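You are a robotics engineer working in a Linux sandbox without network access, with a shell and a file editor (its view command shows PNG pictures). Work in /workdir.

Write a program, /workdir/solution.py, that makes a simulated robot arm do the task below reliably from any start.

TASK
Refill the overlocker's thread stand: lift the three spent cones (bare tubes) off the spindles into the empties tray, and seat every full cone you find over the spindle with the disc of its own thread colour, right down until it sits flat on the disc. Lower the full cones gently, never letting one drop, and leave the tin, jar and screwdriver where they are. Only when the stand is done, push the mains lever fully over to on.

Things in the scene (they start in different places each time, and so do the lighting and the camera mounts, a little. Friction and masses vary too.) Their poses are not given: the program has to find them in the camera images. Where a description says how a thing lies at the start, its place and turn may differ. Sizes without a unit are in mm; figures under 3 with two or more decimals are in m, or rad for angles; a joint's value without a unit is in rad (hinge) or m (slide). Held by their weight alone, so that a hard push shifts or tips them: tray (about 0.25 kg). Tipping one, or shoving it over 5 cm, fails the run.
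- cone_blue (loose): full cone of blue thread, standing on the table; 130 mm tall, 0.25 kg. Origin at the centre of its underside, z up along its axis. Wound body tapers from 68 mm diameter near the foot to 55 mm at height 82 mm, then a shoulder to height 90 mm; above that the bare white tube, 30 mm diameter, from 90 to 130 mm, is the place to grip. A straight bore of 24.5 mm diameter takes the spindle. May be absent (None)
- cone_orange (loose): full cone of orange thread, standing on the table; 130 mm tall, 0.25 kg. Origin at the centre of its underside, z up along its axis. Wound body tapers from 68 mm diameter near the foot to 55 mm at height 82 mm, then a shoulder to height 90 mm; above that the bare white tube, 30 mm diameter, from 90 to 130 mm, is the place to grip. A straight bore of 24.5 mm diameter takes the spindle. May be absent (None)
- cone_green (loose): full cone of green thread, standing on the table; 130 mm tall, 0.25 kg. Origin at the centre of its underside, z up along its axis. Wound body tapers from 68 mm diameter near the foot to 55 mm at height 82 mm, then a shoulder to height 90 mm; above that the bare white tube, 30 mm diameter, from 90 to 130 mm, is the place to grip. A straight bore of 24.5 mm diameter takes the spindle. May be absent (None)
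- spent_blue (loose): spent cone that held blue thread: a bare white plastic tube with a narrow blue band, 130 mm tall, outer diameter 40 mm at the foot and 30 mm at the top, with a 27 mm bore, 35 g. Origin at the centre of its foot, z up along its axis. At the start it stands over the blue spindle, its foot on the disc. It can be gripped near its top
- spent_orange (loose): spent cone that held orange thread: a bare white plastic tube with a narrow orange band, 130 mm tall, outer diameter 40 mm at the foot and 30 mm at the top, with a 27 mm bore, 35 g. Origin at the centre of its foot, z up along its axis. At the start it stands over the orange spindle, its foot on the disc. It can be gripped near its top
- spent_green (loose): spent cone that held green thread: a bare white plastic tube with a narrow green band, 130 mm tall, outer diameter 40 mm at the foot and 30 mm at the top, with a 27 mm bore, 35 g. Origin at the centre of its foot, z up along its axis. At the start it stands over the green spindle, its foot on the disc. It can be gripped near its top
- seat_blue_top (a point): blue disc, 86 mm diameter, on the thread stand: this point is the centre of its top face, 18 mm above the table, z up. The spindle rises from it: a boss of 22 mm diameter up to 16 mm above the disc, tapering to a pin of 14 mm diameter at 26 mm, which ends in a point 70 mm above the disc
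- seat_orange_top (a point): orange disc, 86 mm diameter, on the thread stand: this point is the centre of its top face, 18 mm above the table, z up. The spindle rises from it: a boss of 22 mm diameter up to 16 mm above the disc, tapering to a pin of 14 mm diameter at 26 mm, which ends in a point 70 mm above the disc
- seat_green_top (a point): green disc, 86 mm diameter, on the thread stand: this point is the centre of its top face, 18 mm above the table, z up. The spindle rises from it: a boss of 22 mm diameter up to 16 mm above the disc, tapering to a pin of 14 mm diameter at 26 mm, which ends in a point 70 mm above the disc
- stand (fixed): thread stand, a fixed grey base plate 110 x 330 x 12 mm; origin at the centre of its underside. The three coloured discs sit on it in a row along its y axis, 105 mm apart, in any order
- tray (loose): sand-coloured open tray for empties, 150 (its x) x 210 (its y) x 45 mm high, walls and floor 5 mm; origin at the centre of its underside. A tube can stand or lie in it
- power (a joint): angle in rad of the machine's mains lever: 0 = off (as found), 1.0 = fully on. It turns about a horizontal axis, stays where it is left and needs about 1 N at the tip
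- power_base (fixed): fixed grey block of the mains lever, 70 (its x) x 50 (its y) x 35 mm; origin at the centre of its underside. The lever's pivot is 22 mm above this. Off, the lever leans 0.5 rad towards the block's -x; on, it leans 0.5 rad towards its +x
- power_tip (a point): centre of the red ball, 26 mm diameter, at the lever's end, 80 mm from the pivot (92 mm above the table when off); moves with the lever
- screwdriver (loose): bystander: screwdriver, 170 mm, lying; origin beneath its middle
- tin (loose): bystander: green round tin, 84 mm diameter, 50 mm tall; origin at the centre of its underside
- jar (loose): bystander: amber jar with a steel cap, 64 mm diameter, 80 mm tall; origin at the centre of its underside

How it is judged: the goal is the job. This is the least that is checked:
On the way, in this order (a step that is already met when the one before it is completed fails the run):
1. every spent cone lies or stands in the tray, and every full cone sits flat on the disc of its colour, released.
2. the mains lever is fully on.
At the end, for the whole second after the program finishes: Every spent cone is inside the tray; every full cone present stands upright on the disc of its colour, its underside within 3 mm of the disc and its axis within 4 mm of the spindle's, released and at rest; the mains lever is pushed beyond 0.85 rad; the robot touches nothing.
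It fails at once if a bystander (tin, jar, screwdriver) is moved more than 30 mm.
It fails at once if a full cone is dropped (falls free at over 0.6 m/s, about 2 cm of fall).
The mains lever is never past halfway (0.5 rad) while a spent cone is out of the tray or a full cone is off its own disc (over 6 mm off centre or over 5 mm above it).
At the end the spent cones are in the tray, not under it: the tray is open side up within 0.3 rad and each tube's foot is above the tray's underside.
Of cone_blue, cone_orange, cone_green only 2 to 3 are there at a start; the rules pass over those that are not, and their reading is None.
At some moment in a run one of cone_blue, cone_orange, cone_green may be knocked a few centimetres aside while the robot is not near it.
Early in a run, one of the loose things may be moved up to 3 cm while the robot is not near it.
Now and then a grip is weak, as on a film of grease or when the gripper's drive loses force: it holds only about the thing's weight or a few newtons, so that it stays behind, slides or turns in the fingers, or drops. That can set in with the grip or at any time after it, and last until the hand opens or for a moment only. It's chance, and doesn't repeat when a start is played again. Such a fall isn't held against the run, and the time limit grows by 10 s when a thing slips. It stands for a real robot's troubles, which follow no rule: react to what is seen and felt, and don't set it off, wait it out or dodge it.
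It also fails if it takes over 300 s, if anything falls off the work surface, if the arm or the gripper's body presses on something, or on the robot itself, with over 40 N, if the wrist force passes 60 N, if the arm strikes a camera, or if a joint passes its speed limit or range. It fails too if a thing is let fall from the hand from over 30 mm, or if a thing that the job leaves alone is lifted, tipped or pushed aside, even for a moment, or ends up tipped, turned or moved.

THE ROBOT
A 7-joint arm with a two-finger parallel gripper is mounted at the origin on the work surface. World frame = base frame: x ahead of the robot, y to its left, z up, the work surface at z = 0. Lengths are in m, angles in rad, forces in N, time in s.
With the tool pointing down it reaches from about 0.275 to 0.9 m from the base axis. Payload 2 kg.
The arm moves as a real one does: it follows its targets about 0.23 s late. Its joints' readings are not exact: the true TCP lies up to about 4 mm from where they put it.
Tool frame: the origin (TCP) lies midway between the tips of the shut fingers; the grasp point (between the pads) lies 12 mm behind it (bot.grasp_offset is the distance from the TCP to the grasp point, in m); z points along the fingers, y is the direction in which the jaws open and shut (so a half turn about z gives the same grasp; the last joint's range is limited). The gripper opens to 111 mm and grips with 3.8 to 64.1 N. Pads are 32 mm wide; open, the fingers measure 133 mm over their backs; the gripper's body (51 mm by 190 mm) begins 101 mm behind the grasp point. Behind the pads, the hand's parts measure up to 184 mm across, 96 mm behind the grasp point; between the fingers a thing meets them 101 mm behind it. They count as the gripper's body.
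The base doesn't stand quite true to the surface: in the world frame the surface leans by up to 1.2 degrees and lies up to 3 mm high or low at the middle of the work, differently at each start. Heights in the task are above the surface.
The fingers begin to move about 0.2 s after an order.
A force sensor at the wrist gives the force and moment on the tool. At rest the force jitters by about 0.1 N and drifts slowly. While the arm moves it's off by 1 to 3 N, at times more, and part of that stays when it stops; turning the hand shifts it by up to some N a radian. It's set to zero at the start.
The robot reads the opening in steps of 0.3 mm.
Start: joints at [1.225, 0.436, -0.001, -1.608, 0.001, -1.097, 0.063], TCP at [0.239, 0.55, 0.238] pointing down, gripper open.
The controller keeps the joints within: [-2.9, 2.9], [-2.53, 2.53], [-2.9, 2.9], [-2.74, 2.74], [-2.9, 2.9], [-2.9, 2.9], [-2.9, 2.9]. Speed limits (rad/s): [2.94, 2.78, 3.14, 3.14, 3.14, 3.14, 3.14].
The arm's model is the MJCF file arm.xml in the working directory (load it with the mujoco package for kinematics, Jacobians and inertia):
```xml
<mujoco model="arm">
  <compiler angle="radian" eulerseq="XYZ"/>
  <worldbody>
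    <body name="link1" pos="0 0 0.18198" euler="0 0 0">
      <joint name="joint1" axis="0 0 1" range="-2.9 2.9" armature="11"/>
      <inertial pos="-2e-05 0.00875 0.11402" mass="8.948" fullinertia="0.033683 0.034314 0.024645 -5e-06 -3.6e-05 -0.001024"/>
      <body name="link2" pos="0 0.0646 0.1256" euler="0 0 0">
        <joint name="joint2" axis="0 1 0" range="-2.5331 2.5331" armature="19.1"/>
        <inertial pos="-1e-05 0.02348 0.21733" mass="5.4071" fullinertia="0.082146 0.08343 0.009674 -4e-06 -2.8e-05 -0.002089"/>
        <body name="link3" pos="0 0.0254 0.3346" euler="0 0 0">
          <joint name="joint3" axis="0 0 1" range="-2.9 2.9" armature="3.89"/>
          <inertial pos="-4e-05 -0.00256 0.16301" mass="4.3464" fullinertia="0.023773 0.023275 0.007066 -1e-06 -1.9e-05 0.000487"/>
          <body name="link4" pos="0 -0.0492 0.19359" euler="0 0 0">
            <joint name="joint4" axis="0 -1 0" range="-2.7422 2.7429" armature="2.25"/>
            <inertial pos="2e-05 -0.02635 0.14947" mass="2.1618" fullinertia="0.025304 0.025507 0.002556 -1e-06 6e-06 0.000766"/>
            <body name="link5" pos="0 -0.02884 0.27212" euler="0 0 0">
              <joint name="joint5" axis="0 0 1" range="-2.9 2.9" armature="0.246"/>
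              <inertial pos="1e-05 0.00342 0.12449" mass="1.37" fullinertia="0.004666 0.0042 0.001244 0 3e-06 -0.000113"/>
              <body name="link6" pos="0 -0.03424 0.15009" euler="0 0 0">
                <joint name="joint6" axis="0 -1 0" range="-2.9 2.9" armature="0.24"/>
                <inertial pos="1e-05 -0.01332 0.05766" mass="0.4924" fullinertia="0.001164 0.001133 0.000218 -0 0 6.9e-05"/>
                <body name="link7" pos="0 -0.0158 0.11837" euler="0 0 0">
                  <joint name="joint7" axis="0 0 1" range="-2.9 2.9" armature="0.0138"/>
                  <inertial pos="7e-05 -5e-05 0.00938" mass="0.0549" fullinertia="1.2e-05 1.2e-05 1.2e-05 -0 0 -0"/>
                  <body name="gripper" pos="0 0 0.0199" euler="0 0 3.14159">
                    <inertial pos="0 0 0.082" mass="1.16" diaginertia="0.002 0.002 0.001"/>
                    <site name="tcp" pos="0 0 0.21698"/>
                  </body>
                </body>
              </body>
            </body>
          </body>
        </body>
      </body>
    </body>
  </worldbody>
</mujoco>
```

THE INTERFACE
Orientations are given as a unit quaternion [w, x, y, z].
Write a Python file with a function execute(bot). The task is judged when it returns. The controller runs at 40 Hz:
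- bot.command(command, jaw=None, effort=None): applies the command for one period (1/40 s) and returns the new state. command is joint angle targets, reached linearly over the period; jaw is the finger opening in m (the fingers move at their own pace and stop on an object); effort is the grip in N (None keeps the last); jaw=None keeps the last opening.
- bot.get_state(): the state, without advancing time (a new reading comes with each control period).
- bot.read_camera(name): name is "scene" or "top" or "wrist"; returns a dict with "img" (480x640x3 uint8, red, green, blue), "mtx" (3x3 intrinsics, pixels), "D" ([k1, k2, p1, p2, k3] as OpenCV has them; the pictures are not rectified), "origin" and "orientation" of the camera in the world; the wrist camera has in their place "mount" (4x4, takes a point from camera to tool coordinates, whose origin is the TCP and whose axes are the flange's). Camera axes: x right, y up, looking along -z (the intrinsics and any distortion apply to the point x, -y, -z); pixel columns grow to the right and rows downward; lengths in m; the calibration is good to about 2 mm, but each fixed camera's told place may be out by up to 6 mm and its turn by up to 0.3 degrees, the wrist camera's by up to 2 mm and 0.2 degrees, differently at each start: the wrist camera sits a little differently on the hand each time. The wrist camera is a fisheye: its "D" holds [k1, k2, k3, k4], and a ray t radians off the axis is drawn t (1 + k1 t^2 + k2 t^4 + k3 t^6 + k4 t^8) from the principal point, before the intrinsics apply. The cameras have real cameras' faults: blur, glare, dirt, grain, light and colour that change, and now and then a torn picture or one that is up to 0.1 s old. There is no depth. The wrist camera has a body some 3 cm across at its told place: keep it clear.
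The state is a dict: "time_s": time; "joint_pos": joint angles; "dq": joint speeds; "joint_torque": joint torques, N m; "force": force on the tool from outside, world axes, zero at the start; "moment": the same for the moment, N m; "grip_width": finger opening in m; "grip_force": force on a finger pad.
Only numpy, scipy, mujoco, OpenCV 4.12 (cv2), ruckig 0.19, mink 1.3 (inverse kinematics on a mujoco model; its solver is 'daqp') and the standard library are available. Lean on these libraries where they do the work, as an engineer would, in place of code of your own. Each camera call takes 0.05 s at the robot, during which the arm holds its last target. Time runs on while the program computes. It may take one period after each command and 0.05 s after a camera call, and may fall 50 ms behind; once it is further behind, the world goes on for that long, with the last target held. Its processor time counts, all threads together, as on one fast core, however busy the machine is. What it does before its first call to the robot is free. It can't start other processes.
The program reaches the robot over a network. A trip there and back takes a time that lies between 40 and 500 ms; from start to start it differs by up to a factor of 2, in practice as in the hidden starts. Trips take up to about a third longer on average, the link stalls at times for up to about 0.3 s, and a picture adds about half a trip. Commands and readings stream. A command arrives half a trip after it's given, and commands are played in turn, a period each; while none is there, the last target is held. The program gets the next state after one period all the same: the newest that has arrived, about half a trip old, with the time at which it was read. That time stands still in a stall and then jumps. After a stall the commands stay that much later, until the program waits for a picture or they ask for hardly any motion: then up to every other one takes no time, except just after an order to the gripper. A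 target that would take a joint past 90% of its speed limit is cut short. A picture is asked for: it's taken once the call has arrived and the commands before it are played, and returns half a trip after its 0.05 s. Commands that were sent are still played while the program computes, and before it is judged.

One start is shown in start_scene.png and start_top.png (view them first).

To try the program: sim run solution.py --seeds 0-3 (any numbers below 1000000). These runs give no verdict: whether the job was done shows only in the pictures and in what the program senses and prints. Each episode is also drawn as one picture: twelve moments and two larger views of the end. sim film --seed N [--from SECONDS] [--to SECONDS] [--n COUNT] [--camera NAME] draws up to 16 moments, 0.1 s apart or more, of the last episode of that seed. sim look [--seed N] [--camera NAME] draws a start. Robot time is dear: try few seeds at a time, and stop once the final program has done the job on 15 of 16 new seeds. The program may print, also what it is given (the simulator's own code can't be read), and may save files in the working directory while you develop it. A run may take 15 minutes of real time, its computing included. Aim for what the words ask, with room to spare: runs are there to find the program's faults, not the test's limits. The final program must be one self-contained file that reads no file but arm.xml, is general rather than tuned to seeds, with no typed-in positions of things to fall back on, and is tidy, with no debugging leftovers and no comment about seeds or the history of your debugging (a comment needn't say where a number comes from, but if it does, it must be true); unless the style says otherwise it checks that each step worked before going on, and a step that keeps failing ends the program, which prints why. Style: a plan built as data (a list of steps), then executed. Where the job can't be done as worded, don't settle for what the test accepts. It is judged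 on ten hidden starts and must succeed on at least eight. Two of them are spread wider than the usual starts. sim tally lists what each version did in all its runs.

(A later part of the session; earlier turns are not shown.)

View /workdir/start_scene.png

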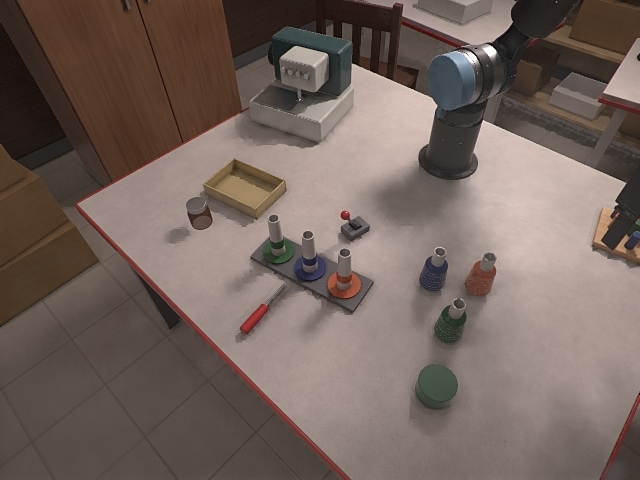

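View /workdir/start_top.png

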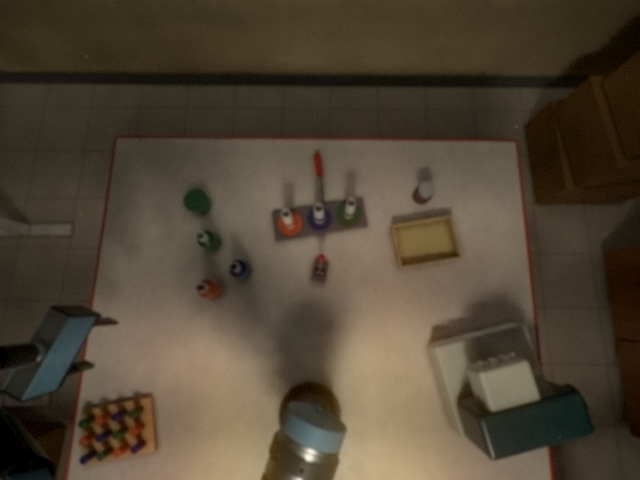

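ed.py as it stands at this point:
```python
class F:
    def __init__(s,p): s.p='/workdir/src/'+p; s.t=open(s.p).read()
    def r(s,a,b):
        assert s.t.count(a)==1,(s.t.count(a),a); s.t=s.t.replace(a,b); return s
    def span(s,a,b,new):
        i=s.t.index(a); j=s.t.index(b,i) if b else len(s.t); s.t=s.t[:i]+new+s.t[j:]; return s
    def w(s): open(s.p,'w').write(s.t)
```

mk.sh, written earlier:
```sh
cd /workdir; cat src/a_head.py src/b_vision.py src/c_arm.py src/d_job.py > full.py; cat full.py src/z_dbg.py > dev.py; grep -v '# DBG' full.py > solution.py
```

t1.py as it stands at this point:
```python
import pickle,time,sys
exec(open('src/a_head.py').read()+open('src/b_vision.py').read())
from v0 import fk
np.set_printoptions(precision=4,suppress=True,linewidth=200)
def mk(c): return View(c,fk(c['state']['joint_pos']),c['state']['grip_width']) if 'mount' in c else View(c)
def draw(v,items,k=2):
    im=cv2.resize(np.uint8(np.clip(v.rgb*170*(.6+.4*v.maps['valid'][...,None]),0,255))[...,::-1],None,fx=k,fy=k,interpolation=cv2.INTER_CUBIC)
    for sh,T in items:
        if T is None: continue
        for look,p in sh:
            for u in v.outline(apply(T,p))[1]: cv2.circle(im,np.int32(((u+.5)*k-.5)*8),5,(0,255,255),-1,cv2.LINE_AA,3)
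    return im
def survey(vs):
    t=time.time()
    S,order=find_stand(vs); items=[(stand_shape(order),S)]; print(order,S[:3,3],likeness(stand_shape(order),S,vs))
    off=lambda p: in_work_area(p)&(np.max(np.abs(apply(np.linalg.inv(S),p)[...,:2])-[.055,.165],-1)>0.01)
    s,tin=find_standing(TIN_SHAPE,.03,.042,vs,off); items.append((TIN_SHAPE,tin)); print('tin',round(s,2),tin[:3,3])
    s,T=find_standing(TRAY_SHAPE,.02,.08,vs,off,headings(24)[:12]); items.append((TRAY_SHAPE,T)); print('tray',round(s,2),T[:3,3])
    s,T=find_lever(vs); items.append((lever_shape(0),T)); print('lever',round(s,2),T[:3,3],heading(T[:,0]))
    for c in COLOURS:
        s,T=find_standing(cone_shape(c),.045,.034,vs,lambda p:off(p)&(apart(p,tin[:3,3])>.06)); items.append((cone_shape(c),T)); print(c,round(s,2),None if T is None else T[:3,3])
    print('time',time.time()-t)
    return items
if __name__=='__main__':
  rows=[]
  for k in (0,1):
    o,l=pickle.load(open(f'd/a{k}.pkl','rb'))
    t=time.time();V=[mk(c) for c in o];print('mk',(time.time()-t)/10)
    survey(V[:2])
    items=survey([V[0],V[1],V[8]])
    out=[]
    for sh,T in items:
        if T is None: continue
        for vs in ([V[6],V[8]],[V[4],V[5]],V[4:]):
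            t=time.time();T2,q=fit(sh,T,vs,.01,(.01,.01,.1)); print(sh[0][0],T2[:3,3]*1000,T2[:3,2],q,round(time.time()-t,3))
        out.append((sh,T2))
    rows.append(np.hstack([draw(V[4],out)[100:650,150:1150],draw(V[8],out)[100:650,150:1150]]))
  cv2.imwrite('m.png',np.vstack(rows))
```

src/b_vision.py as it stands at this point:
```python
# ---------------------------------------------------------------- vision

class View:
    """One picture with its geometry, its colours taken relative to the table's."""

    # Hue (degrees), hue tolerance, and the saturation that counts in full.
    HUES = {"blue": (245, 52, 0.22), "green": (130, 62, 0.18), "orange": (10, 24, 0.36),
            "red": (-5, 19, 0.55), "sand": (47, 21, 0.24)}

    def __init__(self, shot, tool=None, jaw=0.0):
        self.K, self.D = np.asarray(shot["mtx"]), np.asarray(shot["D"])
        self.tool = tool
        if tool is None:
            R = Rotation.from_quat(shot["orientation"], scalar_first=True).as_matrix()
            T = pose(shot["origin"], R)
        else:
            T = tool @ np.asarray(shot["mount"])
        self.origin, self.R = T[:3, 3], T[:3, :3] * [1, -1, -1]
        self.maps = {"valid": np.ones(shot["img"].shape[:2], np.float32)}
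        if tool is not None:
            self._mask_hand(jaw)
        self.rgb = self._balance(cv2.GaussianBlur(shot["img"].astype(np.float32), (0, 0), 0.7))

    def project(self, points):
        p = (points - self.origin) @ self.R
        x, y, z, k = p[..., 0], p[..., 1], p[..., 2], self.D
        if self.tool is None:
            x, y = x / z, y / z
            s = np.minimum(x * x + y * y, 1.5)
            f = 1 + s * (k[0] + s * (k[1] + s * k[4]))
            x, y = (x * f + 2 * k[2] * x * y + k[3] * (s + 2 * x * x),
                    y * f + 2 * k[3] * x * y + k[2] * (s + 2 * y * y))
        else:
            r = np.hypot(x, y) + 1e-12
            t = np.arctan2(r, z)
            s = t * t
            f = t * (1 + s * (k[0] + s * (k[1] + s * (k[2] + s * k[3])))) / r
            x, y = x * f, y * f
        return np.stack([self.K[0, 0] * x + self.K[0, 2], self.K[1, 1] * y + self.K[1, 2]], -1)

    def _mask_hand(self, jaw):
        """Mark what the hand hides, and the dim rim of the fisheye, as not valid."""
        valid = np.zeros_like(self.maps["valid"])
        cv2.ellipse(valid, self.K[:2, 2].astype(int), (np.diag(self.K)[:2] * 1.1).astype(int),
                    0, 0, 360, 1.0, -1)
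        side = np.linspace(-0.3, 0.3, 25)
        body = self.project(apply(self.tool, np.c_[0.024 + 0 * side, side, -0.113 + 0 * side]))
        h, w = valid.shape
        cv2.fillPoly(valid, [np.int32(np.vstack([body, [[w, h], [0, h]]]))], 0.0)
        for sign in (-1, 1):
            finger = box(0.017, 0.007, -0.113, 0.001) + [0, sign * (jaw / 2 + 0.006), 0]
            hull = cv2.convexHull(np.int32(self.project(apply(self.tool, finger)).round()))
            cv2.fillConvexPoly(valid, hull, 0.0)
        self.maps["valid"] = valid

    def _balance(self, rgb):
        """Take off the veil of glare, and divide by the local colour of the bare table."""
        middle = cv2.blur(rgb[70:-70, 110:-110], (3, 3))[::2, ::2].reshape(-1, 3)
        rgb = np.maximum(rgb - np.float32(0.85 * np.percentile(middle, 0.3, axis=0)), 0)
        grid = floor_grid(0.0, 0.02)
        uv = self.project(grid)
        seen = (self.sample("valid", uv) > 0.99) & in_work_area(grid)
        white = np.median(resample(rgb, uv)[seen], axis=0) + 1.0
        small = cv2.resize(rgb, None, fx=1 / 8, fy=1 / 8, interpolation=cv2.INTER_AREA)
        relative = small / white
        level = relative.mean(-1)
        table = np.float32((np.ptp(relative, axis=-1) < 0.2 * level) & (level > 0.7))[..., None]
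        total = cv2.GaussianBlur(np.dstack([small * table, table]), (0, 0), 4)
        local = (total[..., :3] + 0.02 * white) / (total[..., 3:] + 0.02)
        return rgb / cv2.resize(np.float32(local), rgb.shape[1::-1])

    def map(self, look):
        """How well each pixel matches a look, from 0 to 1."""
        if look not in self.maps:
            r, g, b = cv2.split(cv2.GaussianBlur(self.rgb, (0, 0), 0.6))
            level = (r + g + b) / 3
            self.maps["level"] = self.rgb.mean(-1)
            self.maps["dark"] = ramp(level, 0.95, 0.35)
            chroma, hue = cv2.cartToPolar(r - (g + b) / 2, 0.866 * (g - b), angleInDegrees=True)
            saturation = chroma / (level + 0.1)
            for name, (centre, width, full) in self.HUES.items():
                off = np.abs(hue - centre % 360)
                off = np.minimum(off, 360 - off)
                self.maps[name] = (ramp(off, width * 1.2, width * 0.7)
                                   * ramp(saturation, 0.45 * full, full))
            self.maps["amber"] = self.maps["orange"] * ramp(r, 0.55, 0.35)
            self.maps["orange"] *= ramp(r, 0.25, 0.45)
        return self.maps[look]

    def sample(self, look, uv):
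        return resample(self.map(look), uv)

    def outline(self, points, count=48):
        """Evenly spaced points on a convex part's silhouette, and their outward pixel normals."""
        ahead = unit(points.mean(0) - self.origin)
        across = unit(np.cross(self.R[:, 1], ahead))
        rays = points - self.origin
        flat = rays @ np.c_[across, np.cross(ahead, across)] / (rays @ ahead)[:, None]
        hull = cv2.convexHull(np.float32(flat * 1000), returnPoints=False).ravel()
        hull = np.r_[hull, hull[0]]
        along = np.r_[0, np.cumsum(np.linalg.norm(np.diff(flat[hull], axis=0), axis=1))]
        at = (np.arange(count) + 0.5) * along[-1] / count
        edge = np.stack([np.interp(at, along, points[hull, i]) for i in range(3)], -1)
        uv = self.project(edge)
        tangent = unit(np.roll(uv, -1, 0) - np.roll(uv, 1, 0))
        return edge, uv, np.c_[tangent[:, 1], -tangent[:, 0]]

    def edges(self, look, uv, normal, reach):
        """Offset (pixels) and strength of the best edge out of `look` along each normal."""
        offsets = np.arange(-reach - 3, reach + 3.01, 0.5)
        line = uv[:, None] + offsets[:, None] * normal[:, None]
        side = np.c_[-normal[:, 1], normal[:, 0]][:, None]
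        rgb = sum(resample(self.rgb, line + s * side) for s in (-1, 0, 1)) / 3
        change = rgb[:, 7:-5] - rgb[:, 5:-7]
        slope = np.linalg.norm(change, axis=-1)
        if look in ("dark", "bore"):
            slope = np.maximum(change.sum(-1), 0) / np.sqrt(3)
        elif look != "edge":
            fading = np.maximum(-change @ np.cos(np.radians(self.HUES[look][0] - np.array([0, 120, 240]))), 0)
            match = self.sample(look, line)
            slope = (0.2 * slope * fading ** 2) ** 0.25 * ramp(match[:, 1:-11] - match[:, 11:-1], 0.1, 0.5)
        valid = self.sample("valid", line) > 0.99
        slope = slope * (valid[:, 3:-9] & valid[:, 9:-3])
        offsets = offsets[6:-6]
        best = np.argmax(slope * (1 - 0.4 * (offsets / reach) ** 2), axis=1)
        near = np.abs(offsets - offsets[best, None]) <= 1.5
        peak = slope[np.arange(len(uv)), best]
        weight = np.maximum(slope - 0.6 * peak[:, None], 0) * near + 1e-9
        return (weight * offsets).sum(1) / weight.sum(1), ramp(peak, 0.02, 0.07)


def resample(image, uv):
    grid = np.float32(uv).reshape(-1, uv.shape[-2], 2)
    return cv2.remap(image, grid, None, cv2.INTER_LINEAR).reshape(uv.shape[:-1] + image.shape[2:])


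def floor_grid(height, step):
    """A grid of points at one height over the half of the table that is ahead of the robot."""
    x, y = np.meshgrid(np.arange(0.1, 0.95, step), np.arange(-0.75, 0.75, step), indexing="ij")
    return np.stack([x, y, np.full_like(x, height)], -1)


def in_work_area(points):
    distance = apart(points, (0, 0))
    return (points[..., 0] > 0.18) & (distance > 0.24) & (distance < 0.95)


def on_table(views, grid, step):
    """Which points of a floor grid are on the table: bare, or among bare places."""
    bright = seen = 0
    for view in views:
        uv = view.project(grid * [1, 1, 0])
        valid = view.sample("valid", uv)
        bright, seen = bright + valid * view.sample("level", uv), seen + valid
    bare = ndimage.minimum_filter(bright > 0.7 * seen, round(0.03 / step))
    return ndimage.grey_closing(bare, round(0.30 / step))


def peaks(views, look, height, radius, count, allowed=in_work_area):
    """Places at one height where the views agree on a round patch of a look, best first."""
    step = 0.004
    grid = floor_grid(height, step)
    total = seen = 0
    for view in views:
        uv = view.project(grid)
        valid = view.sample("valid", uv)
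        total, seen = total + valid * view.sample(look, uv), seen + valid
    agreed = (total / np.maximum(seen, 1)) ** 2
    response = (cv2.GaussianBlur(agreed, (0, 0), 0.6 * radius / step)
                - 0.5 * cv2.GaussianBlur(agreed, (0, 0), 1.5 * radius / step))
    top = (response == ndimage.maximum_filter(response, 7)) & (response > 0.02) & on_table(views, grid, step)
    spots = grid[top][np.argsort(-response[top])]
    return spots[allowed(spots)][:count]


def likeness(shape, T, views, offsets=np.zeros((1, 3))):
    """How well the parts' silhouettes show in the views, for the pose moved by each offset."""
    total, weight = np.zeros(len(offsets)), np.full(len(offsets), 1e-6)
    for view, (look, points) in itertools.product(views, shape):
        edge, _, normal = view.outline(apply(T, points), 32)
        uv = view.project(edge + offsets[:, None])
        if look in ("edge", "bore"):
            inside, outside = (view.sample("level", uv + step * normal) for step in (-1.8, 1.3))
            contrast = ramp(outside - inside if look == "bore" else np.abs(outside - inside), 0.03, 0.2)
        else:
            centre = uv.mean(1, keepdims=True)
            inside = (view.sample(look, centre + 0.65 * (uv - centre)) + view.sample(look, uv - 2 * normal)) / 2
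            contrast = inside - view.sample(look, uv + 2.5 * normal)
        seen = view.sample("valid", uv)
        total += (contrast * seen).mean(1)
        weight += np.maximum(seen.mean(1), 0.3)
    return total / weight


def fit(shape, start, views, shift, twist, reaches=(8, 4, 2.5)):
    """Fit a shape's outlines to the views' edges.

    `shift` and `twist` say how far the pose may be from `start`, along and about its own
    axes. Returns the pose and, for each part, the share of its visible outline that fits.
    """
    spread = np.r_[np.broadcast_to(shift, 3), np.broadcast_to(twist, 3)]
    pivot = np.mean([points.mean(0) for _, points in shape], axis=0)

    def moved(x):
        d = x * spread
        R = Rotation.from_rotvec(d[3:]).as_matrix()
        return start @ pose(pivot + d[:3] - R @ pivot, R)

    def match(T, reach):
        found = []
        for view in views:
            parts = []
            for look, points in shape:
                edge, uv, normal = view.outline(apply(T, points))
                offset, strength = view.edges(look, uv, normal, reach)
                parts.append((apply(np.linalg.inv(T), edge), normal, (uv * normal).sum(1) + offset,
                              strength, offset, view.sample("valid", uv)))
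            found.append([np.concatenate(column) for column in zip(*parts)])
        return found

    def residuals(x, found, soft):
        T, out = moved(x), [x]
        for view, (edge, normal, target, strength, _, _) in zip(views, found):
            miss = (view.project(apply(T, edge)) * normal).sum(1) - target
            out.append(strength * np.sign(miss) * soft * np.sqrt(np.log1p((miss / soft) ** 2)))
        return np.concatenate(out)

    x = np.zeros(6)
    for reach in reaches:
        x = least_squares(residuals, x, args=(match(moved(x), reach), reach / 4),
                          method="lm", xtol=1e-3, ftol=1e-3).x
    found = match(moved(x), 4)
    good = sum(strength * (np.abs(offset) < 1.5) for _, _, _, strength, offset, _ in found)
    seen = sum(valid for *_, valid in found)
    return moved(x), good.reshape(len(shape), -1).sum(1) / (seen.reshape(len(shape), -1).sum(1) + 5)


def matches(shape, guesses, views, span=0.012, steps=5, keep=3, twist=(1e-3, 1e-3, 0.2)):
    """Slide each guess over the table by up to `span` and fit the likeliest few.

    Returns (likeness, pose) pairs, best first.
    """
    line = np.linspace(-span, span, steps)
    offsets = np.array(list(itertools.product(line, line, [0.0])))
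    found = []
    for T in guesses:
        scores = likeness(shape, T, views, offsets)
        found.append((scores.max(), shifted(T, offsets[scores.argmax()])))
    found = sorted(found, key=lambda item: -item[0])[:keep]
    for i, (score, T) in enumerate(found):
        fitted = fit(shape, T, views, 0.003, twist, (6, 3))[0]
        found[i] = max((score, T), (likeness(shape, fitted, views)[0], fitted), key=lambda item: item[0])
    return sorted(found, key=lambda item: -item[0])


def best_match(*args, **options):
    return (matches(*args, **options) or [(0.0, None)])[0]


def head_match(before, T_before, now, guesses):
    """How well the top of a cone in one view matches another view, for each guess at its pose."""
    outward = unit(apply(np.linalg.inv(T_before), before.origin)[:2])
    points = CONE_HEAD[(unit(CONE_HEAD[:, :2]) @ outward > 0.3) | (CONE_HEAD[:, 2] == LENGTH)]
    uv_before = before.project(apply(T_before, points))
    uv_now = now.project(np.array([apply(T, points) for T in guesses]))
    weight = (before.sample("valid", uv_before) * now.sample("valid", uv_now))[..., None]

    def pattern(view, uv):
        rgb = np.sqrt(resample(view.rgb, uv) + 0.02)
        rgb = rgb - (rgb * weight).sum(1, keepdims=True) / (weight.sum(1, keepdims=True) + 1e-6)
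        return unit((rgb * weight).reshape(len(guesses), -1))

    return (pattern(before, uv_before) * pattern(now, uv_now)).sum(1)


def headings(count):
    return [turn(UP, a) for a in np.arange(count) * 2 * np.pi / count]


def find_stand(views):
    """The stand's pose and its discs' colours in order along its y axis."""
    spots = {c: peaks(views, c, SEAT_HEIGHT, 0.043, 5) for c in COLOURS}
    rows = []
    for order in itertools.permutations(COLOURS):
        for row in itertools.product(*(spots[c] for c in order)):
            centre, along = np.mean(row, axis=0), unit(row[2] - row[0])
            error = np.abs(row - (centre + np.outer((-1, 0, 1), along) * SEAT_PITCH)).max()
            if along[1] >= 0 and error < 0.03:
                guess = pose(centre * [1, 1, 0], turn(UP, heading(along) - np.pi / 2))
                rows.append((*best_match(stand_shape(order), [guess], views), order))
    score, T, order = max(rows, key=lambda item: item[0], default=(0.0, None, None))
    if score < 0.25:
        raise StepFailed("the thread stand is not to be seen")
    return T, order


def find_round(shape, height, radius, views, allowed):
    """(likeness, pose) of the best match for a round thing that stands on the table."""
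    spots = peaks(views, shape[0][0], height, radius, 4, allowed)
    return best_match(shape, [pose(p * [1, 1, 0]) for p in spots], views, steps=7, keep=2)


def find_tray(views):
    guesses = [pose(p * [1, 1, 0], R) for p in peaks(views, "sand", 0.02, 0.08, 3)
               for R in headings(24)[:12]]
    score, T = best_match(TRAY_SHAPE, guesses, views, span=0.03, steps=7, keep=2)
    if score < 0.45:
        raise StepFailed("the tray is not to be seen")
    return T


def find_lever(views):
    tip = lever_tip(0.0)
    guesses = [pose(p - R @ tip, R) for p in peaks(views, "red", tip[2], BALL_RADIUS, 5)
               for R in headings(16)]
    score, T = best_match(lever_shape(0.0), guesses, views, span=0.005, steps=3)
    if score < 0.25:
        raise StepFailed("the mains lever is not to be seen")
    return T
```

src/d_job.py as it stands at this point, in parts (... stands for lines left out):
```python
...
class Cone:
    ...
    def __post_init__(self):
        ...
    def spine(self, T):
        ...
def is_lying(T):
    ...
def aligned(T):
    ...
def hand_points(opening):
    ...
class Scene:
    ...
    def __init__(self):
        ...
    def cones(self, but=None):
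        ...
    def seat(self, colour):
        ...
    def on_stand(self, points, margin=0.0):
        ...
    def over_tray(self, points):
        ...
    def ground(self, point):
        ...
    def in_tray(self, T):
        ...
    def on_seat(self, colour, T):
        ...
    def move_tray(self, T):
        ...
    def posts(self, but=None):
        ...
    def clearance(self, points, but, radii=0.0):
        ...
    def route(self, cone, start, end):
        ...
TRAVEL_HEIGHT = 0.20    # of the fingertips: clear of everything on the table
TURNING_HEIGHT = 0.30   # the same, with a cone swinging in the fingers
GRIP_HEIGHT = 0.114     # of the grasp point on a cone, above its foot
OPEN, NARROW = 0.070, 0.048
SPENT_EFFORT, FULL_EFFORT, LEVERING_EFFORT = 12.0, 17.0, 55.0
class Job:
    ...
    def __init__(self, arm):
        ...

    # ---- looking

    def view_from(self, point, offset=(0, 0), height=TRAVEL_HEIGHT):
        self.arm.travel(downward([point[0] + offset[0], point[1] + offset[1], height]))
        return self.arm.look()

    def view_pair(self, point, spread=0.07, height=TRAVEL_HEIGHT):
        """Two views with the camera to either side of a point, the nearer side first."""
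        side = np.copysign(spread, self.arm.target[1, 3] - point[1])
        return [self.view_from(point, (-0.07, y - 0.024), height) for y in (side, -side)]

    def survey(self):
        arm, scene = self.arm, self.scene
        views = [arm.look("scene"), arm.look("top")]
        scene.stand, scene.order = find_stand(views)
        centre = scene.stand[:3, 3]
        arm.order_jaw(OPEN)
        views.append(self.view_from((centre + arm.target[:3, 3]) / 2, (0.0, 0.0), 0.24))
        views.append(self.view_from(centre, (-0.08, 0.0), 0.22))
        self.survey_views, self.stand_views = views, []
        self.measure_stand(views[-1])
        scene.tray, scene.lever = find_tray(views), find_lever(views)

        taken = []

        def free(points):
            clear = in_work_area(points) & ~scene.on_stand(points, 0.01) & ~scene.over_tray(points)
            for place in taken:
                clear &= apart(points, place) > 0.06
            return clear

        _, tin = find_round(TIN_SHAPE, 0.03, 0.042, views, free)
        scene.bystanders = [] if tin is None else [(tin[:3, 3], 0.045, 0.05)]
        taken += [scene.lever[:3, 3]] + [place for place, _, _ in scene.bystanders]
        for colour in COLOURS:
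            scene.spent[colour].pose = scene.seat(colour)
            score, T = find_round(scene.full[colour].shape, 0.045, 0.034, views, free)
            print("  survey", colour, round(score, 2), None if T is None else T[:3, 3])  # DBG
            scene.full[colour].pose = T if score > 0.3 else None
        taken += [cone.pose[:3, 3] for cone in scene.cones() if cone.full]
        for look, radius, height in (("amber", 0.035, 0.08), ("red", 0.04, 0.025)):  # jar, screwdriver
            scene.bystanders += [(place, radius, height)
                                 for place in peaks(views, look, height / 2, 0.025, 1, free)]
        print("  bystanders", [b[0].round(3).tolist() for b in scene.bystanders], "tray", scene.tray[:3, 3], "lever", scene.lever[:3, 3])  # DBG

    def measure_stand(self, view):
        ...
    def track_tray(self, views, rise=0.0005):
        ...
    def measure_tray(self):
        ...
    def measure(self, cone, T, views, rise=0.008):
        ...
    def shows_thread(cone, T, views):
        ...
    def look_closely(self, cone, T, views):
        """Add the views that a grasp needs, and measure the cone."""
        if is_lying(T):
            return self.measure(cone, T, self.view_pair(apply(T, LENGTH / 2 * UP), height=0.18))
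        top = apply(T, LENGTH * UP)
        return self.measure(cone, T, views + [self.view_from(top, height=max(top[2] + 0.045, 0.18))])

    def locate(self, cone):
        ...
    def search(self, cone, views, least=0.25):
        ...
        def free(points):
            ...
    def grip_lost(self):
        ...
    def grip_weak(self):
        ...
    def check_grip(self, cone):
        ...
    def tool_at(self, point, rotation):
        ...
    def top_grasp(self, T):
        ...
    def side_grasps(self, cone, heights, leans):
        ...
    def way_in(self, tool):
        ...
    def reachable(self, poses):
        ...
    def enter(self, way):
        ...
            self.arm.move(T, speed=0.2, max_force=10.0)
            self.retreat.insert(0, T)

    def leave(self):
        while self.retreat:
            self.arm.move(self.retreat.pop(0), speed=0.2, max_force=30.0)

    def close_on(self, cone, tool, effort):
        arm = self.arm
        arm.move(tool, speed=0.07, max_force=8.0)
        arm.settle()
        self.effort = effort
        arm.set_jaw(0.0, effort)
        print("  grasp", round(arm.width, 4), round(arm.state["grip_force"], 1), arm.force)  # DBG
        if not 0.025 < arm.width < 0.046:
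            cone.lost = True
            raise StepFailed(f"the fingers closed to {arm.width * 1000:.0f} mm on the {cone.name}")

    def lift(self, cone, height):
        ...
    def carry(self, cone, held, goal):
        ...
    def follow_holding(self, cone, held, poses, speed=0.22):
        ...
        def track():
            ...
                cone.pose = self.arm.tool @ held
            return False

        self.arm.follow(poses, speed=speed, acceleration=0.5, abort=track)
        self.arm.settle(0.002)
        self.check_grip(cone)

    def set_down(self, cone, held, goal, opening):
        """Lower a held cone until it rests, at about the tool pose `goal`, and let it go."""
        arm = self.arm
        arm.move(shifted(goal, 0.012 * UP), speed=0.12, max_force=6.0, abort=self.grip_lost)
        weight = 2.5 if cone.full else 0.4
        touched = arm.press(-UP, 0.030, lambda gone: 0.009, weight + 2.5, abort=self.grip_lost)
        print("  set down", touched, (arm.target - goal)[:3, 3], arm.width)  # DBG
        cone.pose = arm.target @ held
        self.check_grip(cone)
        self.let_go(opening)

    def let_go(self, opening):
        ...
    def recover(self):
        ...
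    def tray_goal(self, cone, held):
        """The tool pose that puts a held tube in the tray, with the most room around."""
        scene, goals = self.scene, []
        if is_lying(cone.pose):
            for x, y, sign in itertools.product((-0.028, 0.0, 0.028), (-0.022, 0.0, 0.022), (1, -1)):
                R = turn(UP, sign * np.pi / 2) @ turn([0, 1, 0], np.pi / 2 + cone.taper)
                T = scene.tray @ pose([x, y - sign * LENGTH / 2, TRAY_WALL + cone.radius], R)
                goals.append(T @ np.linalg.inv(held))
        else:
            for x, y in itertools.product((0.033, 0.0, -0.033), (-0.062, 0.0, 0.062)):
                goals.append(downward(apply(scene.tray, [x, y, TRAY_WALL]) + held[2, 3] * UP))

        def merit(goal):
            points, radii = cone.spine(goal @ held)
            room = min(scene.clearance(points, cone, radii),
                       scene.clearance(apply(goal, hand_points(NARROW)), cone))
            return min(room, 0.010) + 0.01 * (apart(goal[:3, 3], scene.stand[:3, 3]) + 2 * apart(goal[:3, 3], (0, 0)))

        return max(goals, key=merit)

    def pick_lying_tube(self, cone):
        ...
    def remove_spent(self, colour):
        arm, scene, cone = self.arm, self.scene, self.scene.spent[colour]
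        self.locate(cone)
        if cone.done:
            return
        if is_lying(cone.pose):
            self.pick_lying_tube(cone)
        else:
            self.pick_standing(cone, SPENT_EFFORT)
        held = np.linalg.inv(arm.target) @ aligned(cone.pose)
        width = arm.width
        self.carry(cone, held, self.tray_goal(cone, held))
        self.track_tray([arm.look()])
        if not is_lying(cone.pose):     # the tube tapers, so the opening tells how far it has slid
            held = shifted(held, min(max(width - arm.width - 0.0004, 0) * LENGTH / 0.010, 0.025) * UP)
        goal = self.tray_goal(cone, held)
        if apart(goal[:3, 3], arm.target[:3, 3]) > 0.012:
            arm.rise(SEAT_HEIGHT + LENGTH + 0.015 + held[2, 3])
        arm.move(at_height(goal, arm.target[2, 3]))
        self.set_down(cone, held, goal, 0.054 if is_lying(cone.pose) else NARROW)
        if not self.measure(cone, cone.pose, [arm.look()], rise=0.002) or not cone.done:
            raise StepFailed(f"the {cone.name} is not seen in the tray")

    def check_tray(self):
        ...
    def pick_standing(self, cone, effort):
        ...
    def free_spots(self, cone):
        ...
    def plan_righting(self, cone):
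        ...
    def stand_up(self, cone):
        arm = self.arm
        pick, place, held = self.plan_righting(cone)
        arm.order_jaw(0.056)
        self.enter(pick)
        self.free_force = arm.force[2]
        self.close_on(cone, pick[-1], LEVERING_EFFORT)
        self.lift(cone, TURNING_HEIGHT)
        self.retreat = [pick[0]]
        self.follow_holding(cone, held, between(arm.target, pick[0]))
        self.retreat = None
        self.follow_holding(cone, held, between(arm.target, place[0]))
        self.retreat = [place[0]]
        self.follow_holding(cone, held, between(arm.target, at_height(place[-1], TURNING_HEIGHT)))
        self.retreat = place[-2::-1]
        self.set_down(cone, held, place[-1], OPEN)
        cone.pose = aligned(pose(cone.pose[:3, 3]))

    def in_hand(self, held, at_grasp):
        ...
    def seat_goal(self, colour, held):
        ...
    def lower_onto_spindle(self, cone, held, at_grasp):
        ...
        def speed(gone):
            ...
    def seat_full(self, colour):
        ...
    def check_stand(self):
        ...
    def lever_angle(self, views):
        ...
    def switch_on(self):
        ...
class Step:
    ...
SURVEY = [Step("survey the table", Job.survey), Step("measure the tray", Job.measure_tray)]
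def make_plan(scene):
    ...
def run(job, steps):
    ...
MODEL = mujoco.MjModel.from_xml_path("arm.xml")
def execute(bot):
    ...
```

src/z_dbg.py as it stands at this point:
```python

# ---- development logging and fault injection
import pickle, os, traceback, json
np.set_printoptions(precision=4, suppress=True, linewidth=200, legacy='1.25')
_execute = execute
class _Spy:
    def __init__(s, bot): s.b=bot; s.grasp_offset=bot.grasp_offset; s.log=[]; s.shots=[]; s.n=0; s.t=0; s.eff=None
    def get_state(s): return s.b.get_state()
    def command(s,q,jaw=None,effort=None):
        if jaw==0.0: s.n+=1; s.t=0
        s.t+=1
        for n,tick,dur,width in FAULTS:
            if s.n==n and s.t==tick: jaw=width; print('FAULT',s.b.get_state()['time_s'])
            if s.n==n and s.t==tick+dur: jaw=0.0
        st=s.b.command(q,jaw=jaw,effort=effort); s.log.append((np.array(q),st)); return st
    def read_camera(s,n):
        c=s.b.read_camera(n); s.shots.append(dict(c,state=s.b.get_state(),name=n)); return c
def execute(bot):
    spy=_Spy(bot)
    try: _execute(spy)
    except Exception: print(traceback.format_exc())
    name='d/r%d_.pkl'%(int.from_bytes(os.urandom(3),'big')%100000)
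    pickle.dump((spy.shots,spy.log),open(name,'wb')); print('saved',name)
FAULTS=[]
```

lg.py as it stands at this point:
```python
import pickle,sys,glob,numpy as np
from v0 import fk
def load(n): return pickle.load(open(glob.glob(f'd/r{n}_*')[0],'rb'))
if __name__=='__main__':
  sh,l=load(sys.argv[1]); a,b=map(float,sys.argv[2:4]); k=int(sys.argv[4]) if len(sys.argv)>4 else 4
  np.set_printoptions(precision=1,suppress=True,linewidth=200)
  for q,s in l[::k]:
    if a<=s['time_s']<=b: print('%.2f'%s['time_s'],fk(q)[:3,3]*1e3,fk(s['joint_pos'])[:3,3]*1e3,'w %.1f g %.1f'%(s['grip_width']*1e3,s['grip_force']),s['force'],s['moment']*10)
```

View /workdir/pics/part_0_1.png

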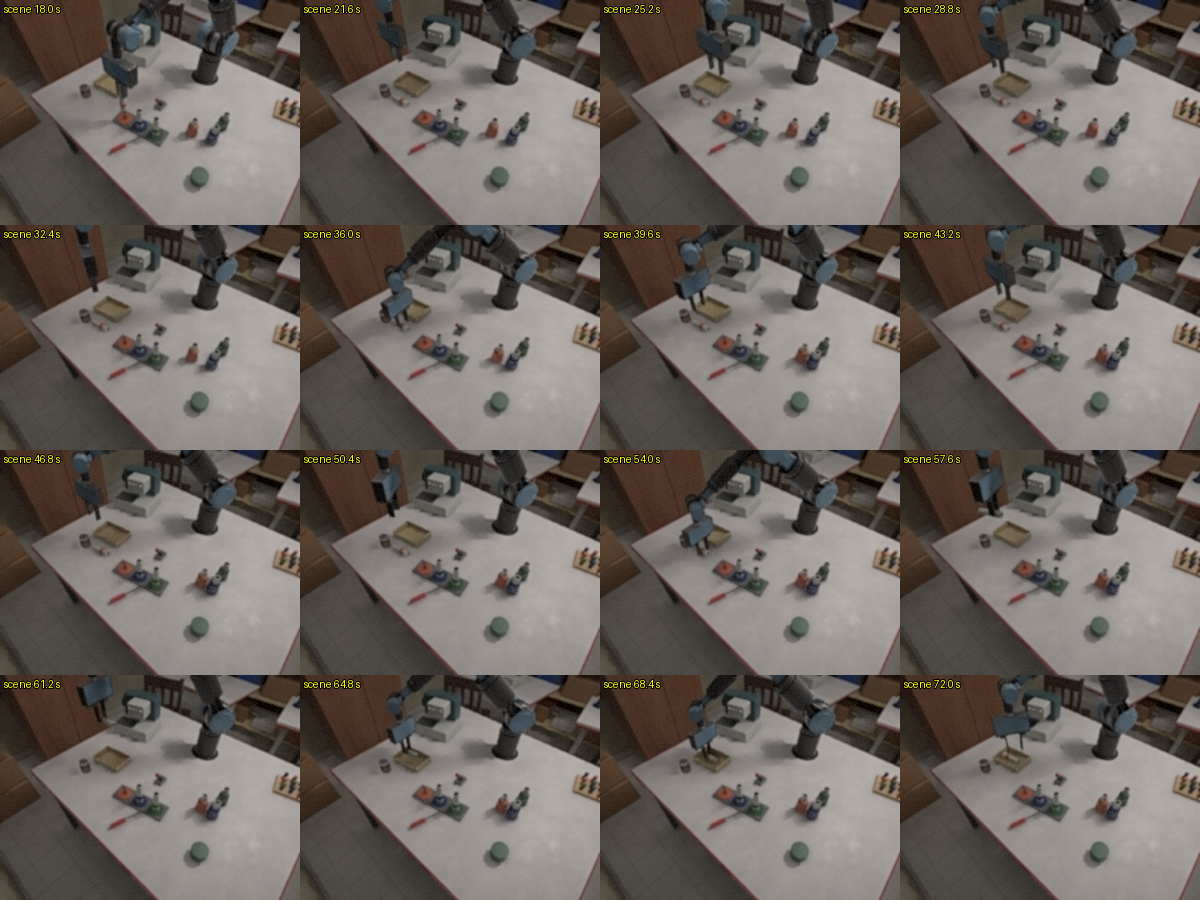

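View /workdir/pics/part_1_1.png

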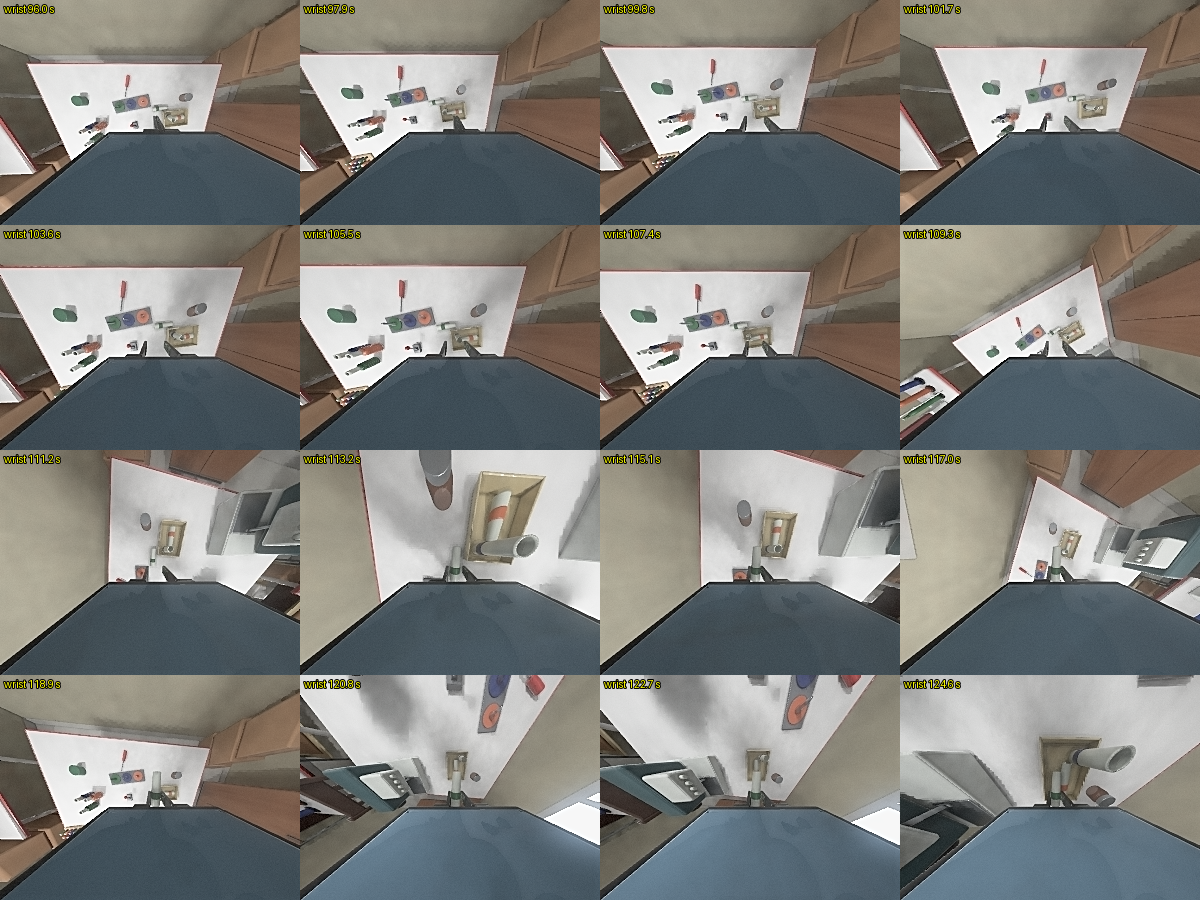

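```bash
cd /workdir; python - <<'E'
from ed import F
f=F('b_vision.py')
f.r('''    return ndimage.grey_closing(bare, round(0.30 / step))''','''    size = round(0.30 / step)
    return ndimage.grey_closing(np.pad(bare, size), size)[size:-size, size:-size]''').w()
f=F('d_job.py')
f.span("    def view_pair(","    def survey",'''    def view_pair(self, point, spread=0.07, height=TRAVEL_HEIGHT, across=(0.0, 1.0)):
        """Two views with the camera to either side of a point, the nearer side first."""
        under_camera = np.array([-0.07, -0.024])
        side = np.multiply(across, spread)
        side *= np.copysign(1, (self.arm.target[:2, 3] - point[:2] - under_camera) @ side)
        return [self.view_from(point, under_camera + offset, height) for offset in (side, -side)]

''')
f.r('''            return self.measure(cone, T, self.view_pair(apply(T, LENGTH / 2 * UP), height=0.18))''','''            across = unit(np.cross(UP, T[:3, 2]))[:2]
            return self.measure(cone, T, self.view_pair(apply(T, LENGTH / 2 * UP), 0.08, 0.175, across))''')
f.r('''    def set_down(self, cone, held, goal, opening):
        """Lower a held cone until it rests, at about the tool pose `goal`, and let it go."""
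        arm = self.arm
        arm.move(shifted(goal, 0.012 * UP), speed=0.12, max_force=6.0, abort=self.grip_lost)
        weight = 2.5 if cone.full else 0.4
        touched = arm.press(-UP, 0.030, lambda gone: 0.009, weight + 2.5, abort=self.grip_lost)
''','''    def set_down(self, cone, held, goal, opening, doubt):
        """Lower a held cone until it rests, within `doubt` of the tool pose `goal`, and let it go."""
        arm = self.arm
        arm.move(shifted(goal, doubt * UP), speed=0.12, max_force=6.0, abort=self.grip_lost)
        weight = 2.5 if cone.full else 0.4
        touched = arm.press(-UP, doubt + 0.018, lambda gone: 0.018 if gone < doubt - 0.012 else 0.008,
                            weight + 2.5, abort=self.grip_lost)
''')
f.r("        self.set_down(cone, held, goal, 0.054 if is_lying(cone.pose) else NARROW)","""        if is_lying(cone.pose):
            self.set_down(cone, held, goal, arm.width + 0.014, doubt=0.060)
        else:
            self.set_down(cone, held, goal, NARROW, doubt=0.012)""")
f.r("self.set_down(cone, held, place[-1], OPEN)","self.set_down(cone, held, place[-1], OPEN, doubt=0.030)")
f.r('''    def close_on(self, cone, tool, effort):
        arm = self.arm
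        arm.move(tool, speed=0.07, max_force=8.0)
''','''    def close_on(self, cone, tool, effort):
        arm = self.arm
        arm.move(tool, speed=0.06 if tilt(cone.pose) < 0.07 else 0.025, max_force=6.0)
''')
f.w()
f=F('z_dbg.py')
f.r("s.n=0;","s.name='d/r%d_.pkl'%(int.from_bytes(os.urandom(3),'big')%100000); print('log',s.name); s.f=open(s.name,'wb',0); s.n=0;")
f.r("s.log.append((np.array(q),st));","s.f.write(pickle.dumps((np.array(q),st)));")
f.r("s.shots.append(dict(c,state=s.b.get_state(),name=n));","s.f.write(pickle.dumps(dict(c,state=s.b.get_state(),name=n)));")
f.span("    name='d/r","FAULTS=[]","").w()
s=open('lg.py').read().replace("def load(n): return pickle.load(open(glob.glob(f'd/r{n}_*')[0],'rb'))","""def load(n):
    f=open(glob.glob(f'd/r{n}_*')[0],'rb'); a=[]
    try:
        while 1: a.append(pickle.load(f))
    except (EOFError,pickle.UnpicklingError): pass
    if len(a)==1: return a[0]
    return [x for x in a if isinstance(x,dict)],[x for x in a if not isinstance(x,dict)]""");open('lg.py','w').write(s)
E
sh mk.sh; (cat dev.py; echo 'FAULTS=[(3,125,12,.04),(5,130,12,.04),(7,150,12,.04)]') > f1.py;  sim run f1.py --seeds 3
```

```text
seed 3: ran (223.71 s, 3.35 s of it while the program computed)
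  peaks (forces smoothed over 0.04 s; joint_speed as a share of its limit): {'wrist_N': 21.58, 'joint_speed': 0.41}
  printed:
    log d/r78475_.pkl
      0.0 s  survey the table
      stand [ 0.4979  0.094  -0.0054] [ 0.0002 -0.0046  1.    ] [0.7547 0.9057 0.6501]
      survey blue 0.65 [ 0.4867  0.3789 -0.0035]
      survey orange 0.25 [ 0.766  -0.0072  0.0015]
      survey green 0.66 [ 0.3691  0.3316 -0.0031]
      bystanders [[0.689, 0.408, -0.002], [0.7, -0.37, 0.04], [0.78, -0.002, 0.012]] tray [ 0.5757 -0.432  -0.0096] lever [ 0.4115 -0.1209 -0.0096]
      5.8 s  measure the tray
      tray [ 0.5713 -0.427  -0.0072] [0.9505]
     11.9 s  move the spent orange cone to the tray
      stand [ 0.498   0.0946 -0.0042] [-0.     -0.0075  1.    ] [0.7822 0.8614 0.7284]
      measure spent orange cone [ 0.4987 -0.0099  0.0122] [ 0.0066 -0.0114  0.9999] [0.1509 0.4906 0.7547] True
      grasp 0.0312 12.0 [ 0.2083 -0.0489 -0.0713]
      tray [ 0.5696 -0.4274 -0.0072] [0.8025]
      set down True [ 0.0002 -0.0001  0.0019] 0.03124
      measure spent orange cone [ 0.6071 -0.4867 -0.002 ] [-0.0025 -0.0072  1.    ] [0.4151 0.5849 0.6226] True
     29.4 s  move the spent green cone to the tray
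      stand [ 0.4981  0.0945 -0.0043] [ 0.    -0.008  1.   ] [0.8476 0.8472 0.7249]
      measure spent green cone [0.4962 0.0943 0.0129] [-0.0001 -0.011   0.9999] [0.202  0.6226 0.8491] True
      grasp 0.0312 12.0 [-0.1352 -0.4768  0.2681]
      tray [ 0.5711 -0.4269 -0.0073] [0.8431]
      set down True [-0.     -0.0002  0.0009] 0.03124
      measure spent green cone [ 0.5422 -0.4906 -0.0038] [-0.0001 -0.0083  1.    ] [0.3217 0.4906 0.5849] True
     47.8 s  move the spent blue cone to the tray
      stand [ 0.4983  0.0944 -0.0043] [ 0.0005 -0.0082  1.    ] [0.8841 0.8822 0.7394]
      measure spent blue cone [0.4929 0.1986 0.0139] [-0.0007 -0.0088  1.    ] [0.1698 0.5283 0.8491] True
      grasp 0.0312 12.0 [ 0.1907 -0.4649  0.7821]
    FAULT 56.7333
             attempt 1 failed: the spent blue cone slipped out of the fingers
      search [(0.79, [0.619, -0.0, 0.025], [0.64, -0.76, -0.15]), (0.75, [0.618, -0.001, 0.021], [0.7, -0.71, 0.03]), (0.7, [0.659, -0.044, 0.023], [-0.68, 0.74, -0.01]), (0.66, [0.627, 0.005, 0.024], [0.35, -0.93, -0.12]), (0.54, [0.638, -0.02, -0.01], [-0.01, -0.08, 1.0]), (0.36, [0.478, 0.173, 0.014], [0.0, 0.0, 1.0]), (0.33, [0.523, 0.189, 0.013], [-0.06, 0.04, 1.0])]
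      measure spent blue cone [ 0.6188 -0.0007  0.0281] [ 0.636  -0.7227 -0.2706] [0.8996 0.499 ] True
      grasp 0.0315 25.2 [2.2286 3.4177 6.7556]
      tray [ 0.573  -0.4292 -0.0073] [0.8165]
      set down True [ 0.      0.     -0.0068] 0.031524
      measure spent blue cone [ 0.5832 -0.4788 -0.0026] [-0.0739  0.9962 -0.0453] [0.9057 0.719 ] True
    101.4 s  check the tray
      tray [ 0.5765 -0.426  -0.0071] [0.8911]
      measure spent blue cone [ 0.5776 -0.4747 -0.0043] [-0.0545  0.9985  0.0028] [0.5756 0.802 ] True
      measure spent orange cone [ 0.6142 -0.4915 -0.0011] [-0.0163 -0.0025  0.9999] [0.1987 0.6337 0.8911] True
      measure spent green cone [ 0.5451 -0.4965 -0.0061] [-0.0137 -0.0025  0.9999] [0.159  0.6139 0.7723] True
    106.9 s  seat the full green cone
      local 0.36
      measure full green cone [ 0.3708  0.38   -0.0204] [-0.0048  0.0058  1.    ] [0.0706 0.4469] False
      search [(0.82, [0.347, 0.402, -0.002], [0.0, 0.0, 1.0]), (0.55, [0.516, 0.144, 0.029], [-0.56, -0.82, 0.12]), (0.49, [0.456, 0.087, 0.072], [0.66, 0.62, -0.43]), (0.47, [0.492, 0.106, 0.014], [0.0, 0.0, 1.0]), (0.47, [0.489, 0.106, 0.014], [0.0, -0.01, 1.0]), (0.46, [0.453, 0.08, 0.056], [0.72, 0.65, -0.25]), (0.45, [0.531, 0.138, 0.028], [-0.8, -0.59, 0.13])]
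      measure full green cone [ 0.3461  0.4002 -0.0078] [-0.0022  0.0002  1.    ] [0.6513 0.8119] True
      grasp 0.0295 17.0 [ 0.2124  1.0808 -1.8708]
      held [-0.0005  0.0004  0.1026] [-0.0025  0.0005 -1.    ] [0.6067 0.6041]
             attempt 1 failed: the grip on the full green cone gave way
    FAULT 128.3833
      local 0.83
      measure full green cone [ 0.3449  0.3995 -0.0095] [-0.0012 -0.002   1.    ] [0.6823 0.901 ] True
      grasp 0.0295 17.0 [ 0.2295 -0.3609  0.6752]
      held [-0.0007 -0.0001  0.1026] [-0.0026  0.0035 -1.    ] [0.6083 0.6081]
      in hand 0.92 [-0.001  0.025] 0.92
      seated True [-0.0009 -0.0005 -0.0031]
      measure full green cone [0.4985 0.094  0.0123] [-0.0074 -0.0053  1.    ] [0.198  0.8868] True
    150.1 s  seat the full blue cone
      local 0.85
      measure full blue cone [ 0.4862  0.3771 -0.0061] [-0.0051 -0.      1.    ] [0.7129 0.901 ] True
      grasp 0.0295 17.0 [ 0.1813 -0.1855  0.6929]
      held [-0.0002  0.0004  0.1026] [-0.0058  0.0008 -1.    ] [0.6612 0.6617]
    FAULT 160.775
      in hand 0.12 [ 0.025 -0.3  ] 0.34
      seated False [0.    0.    0.078]
             attempt 1 failed: the full blue cone slipped out of the fingers
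      search [(0.55, [0.501, 0.207, 0.015], [-0.07, -0.06, 1.0]), (0.54, [0.5, 0.207, 0.015], [-0.07, -0.07, 1.0]), (0.47, [0.55, -0.404, 0.032], [0.31, -0.95, -0.08]), (0.46, [0.59, -0.395, 0.002], [-0.09, -0.97, 0.21])]
      measure full blue cone [0.5029 0.2067 0.013 ] [-0.0857 -0.0673  0.994 ] [0.4787 0.8911] True
      grasp 0.0304 16.7 [ 1.0666 -1.5588  1.329 ]
      held [-0.0001 -0.0005  0.1026] [ 0.001  -0.0028 -1.    ] [0.304  0.5438]
      in hand 0.99 [0.025 0.3  ] 0.99
      seated True [ 0.0005  0.0005 -0.0004]
      measure full blue cone [0.4935 0.1979 0.0124] [-0.005  -0.0097  0.9999] [0.1132 0.9057] True
    191.8 s  seat the full orange cone
      search [(0.35, [0.424, -0.226, 0.023], [-0.14, 0.99, -0.07]), (0.34, [0.431, -0.221, 0.021], [-0.41, 0.91, -0.05]), (0.32, [0.424, -0.23, 0.028], [0.07, 0.98, -0.16]), (0.31, [0.423, -0.229, 0.035], [0.08, 0.97, -0.23])]
      measure full orange cone [ 0.4165 -0.228   0.0018] [-0.0402  0.9991  0.0165] [0.     0.5805] False
      measure full orange cone [ 0.4126 -0.2253  0.0311] [-0.249   0.964  -0.0928] [0.     0.5339] False
    there is no full orange cone on the table
    200.8 s  check the stand
      measure full blue cone [0.4942 0.1984 0.0154] [-0.009  -0.0075  0.9999] [0.264  0.9505] True
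      measure full green cone [0.5003 0.0949 0.0138] [-0.0187 -0.0058  0.9998] [0.2057 0.8812] True
    205.6 s  push the mains lever to on
      lever 0.05 [ 0.4092 -0.1247 -0.0079] 3.035887194883026 [0.9505 0.5208]
      pushed True -0.0006875026246389013
      angle 1.0
    222.3 s  done
seed 3 drawn, picture: /workdir/pics/film_9_3.png
1 run
```

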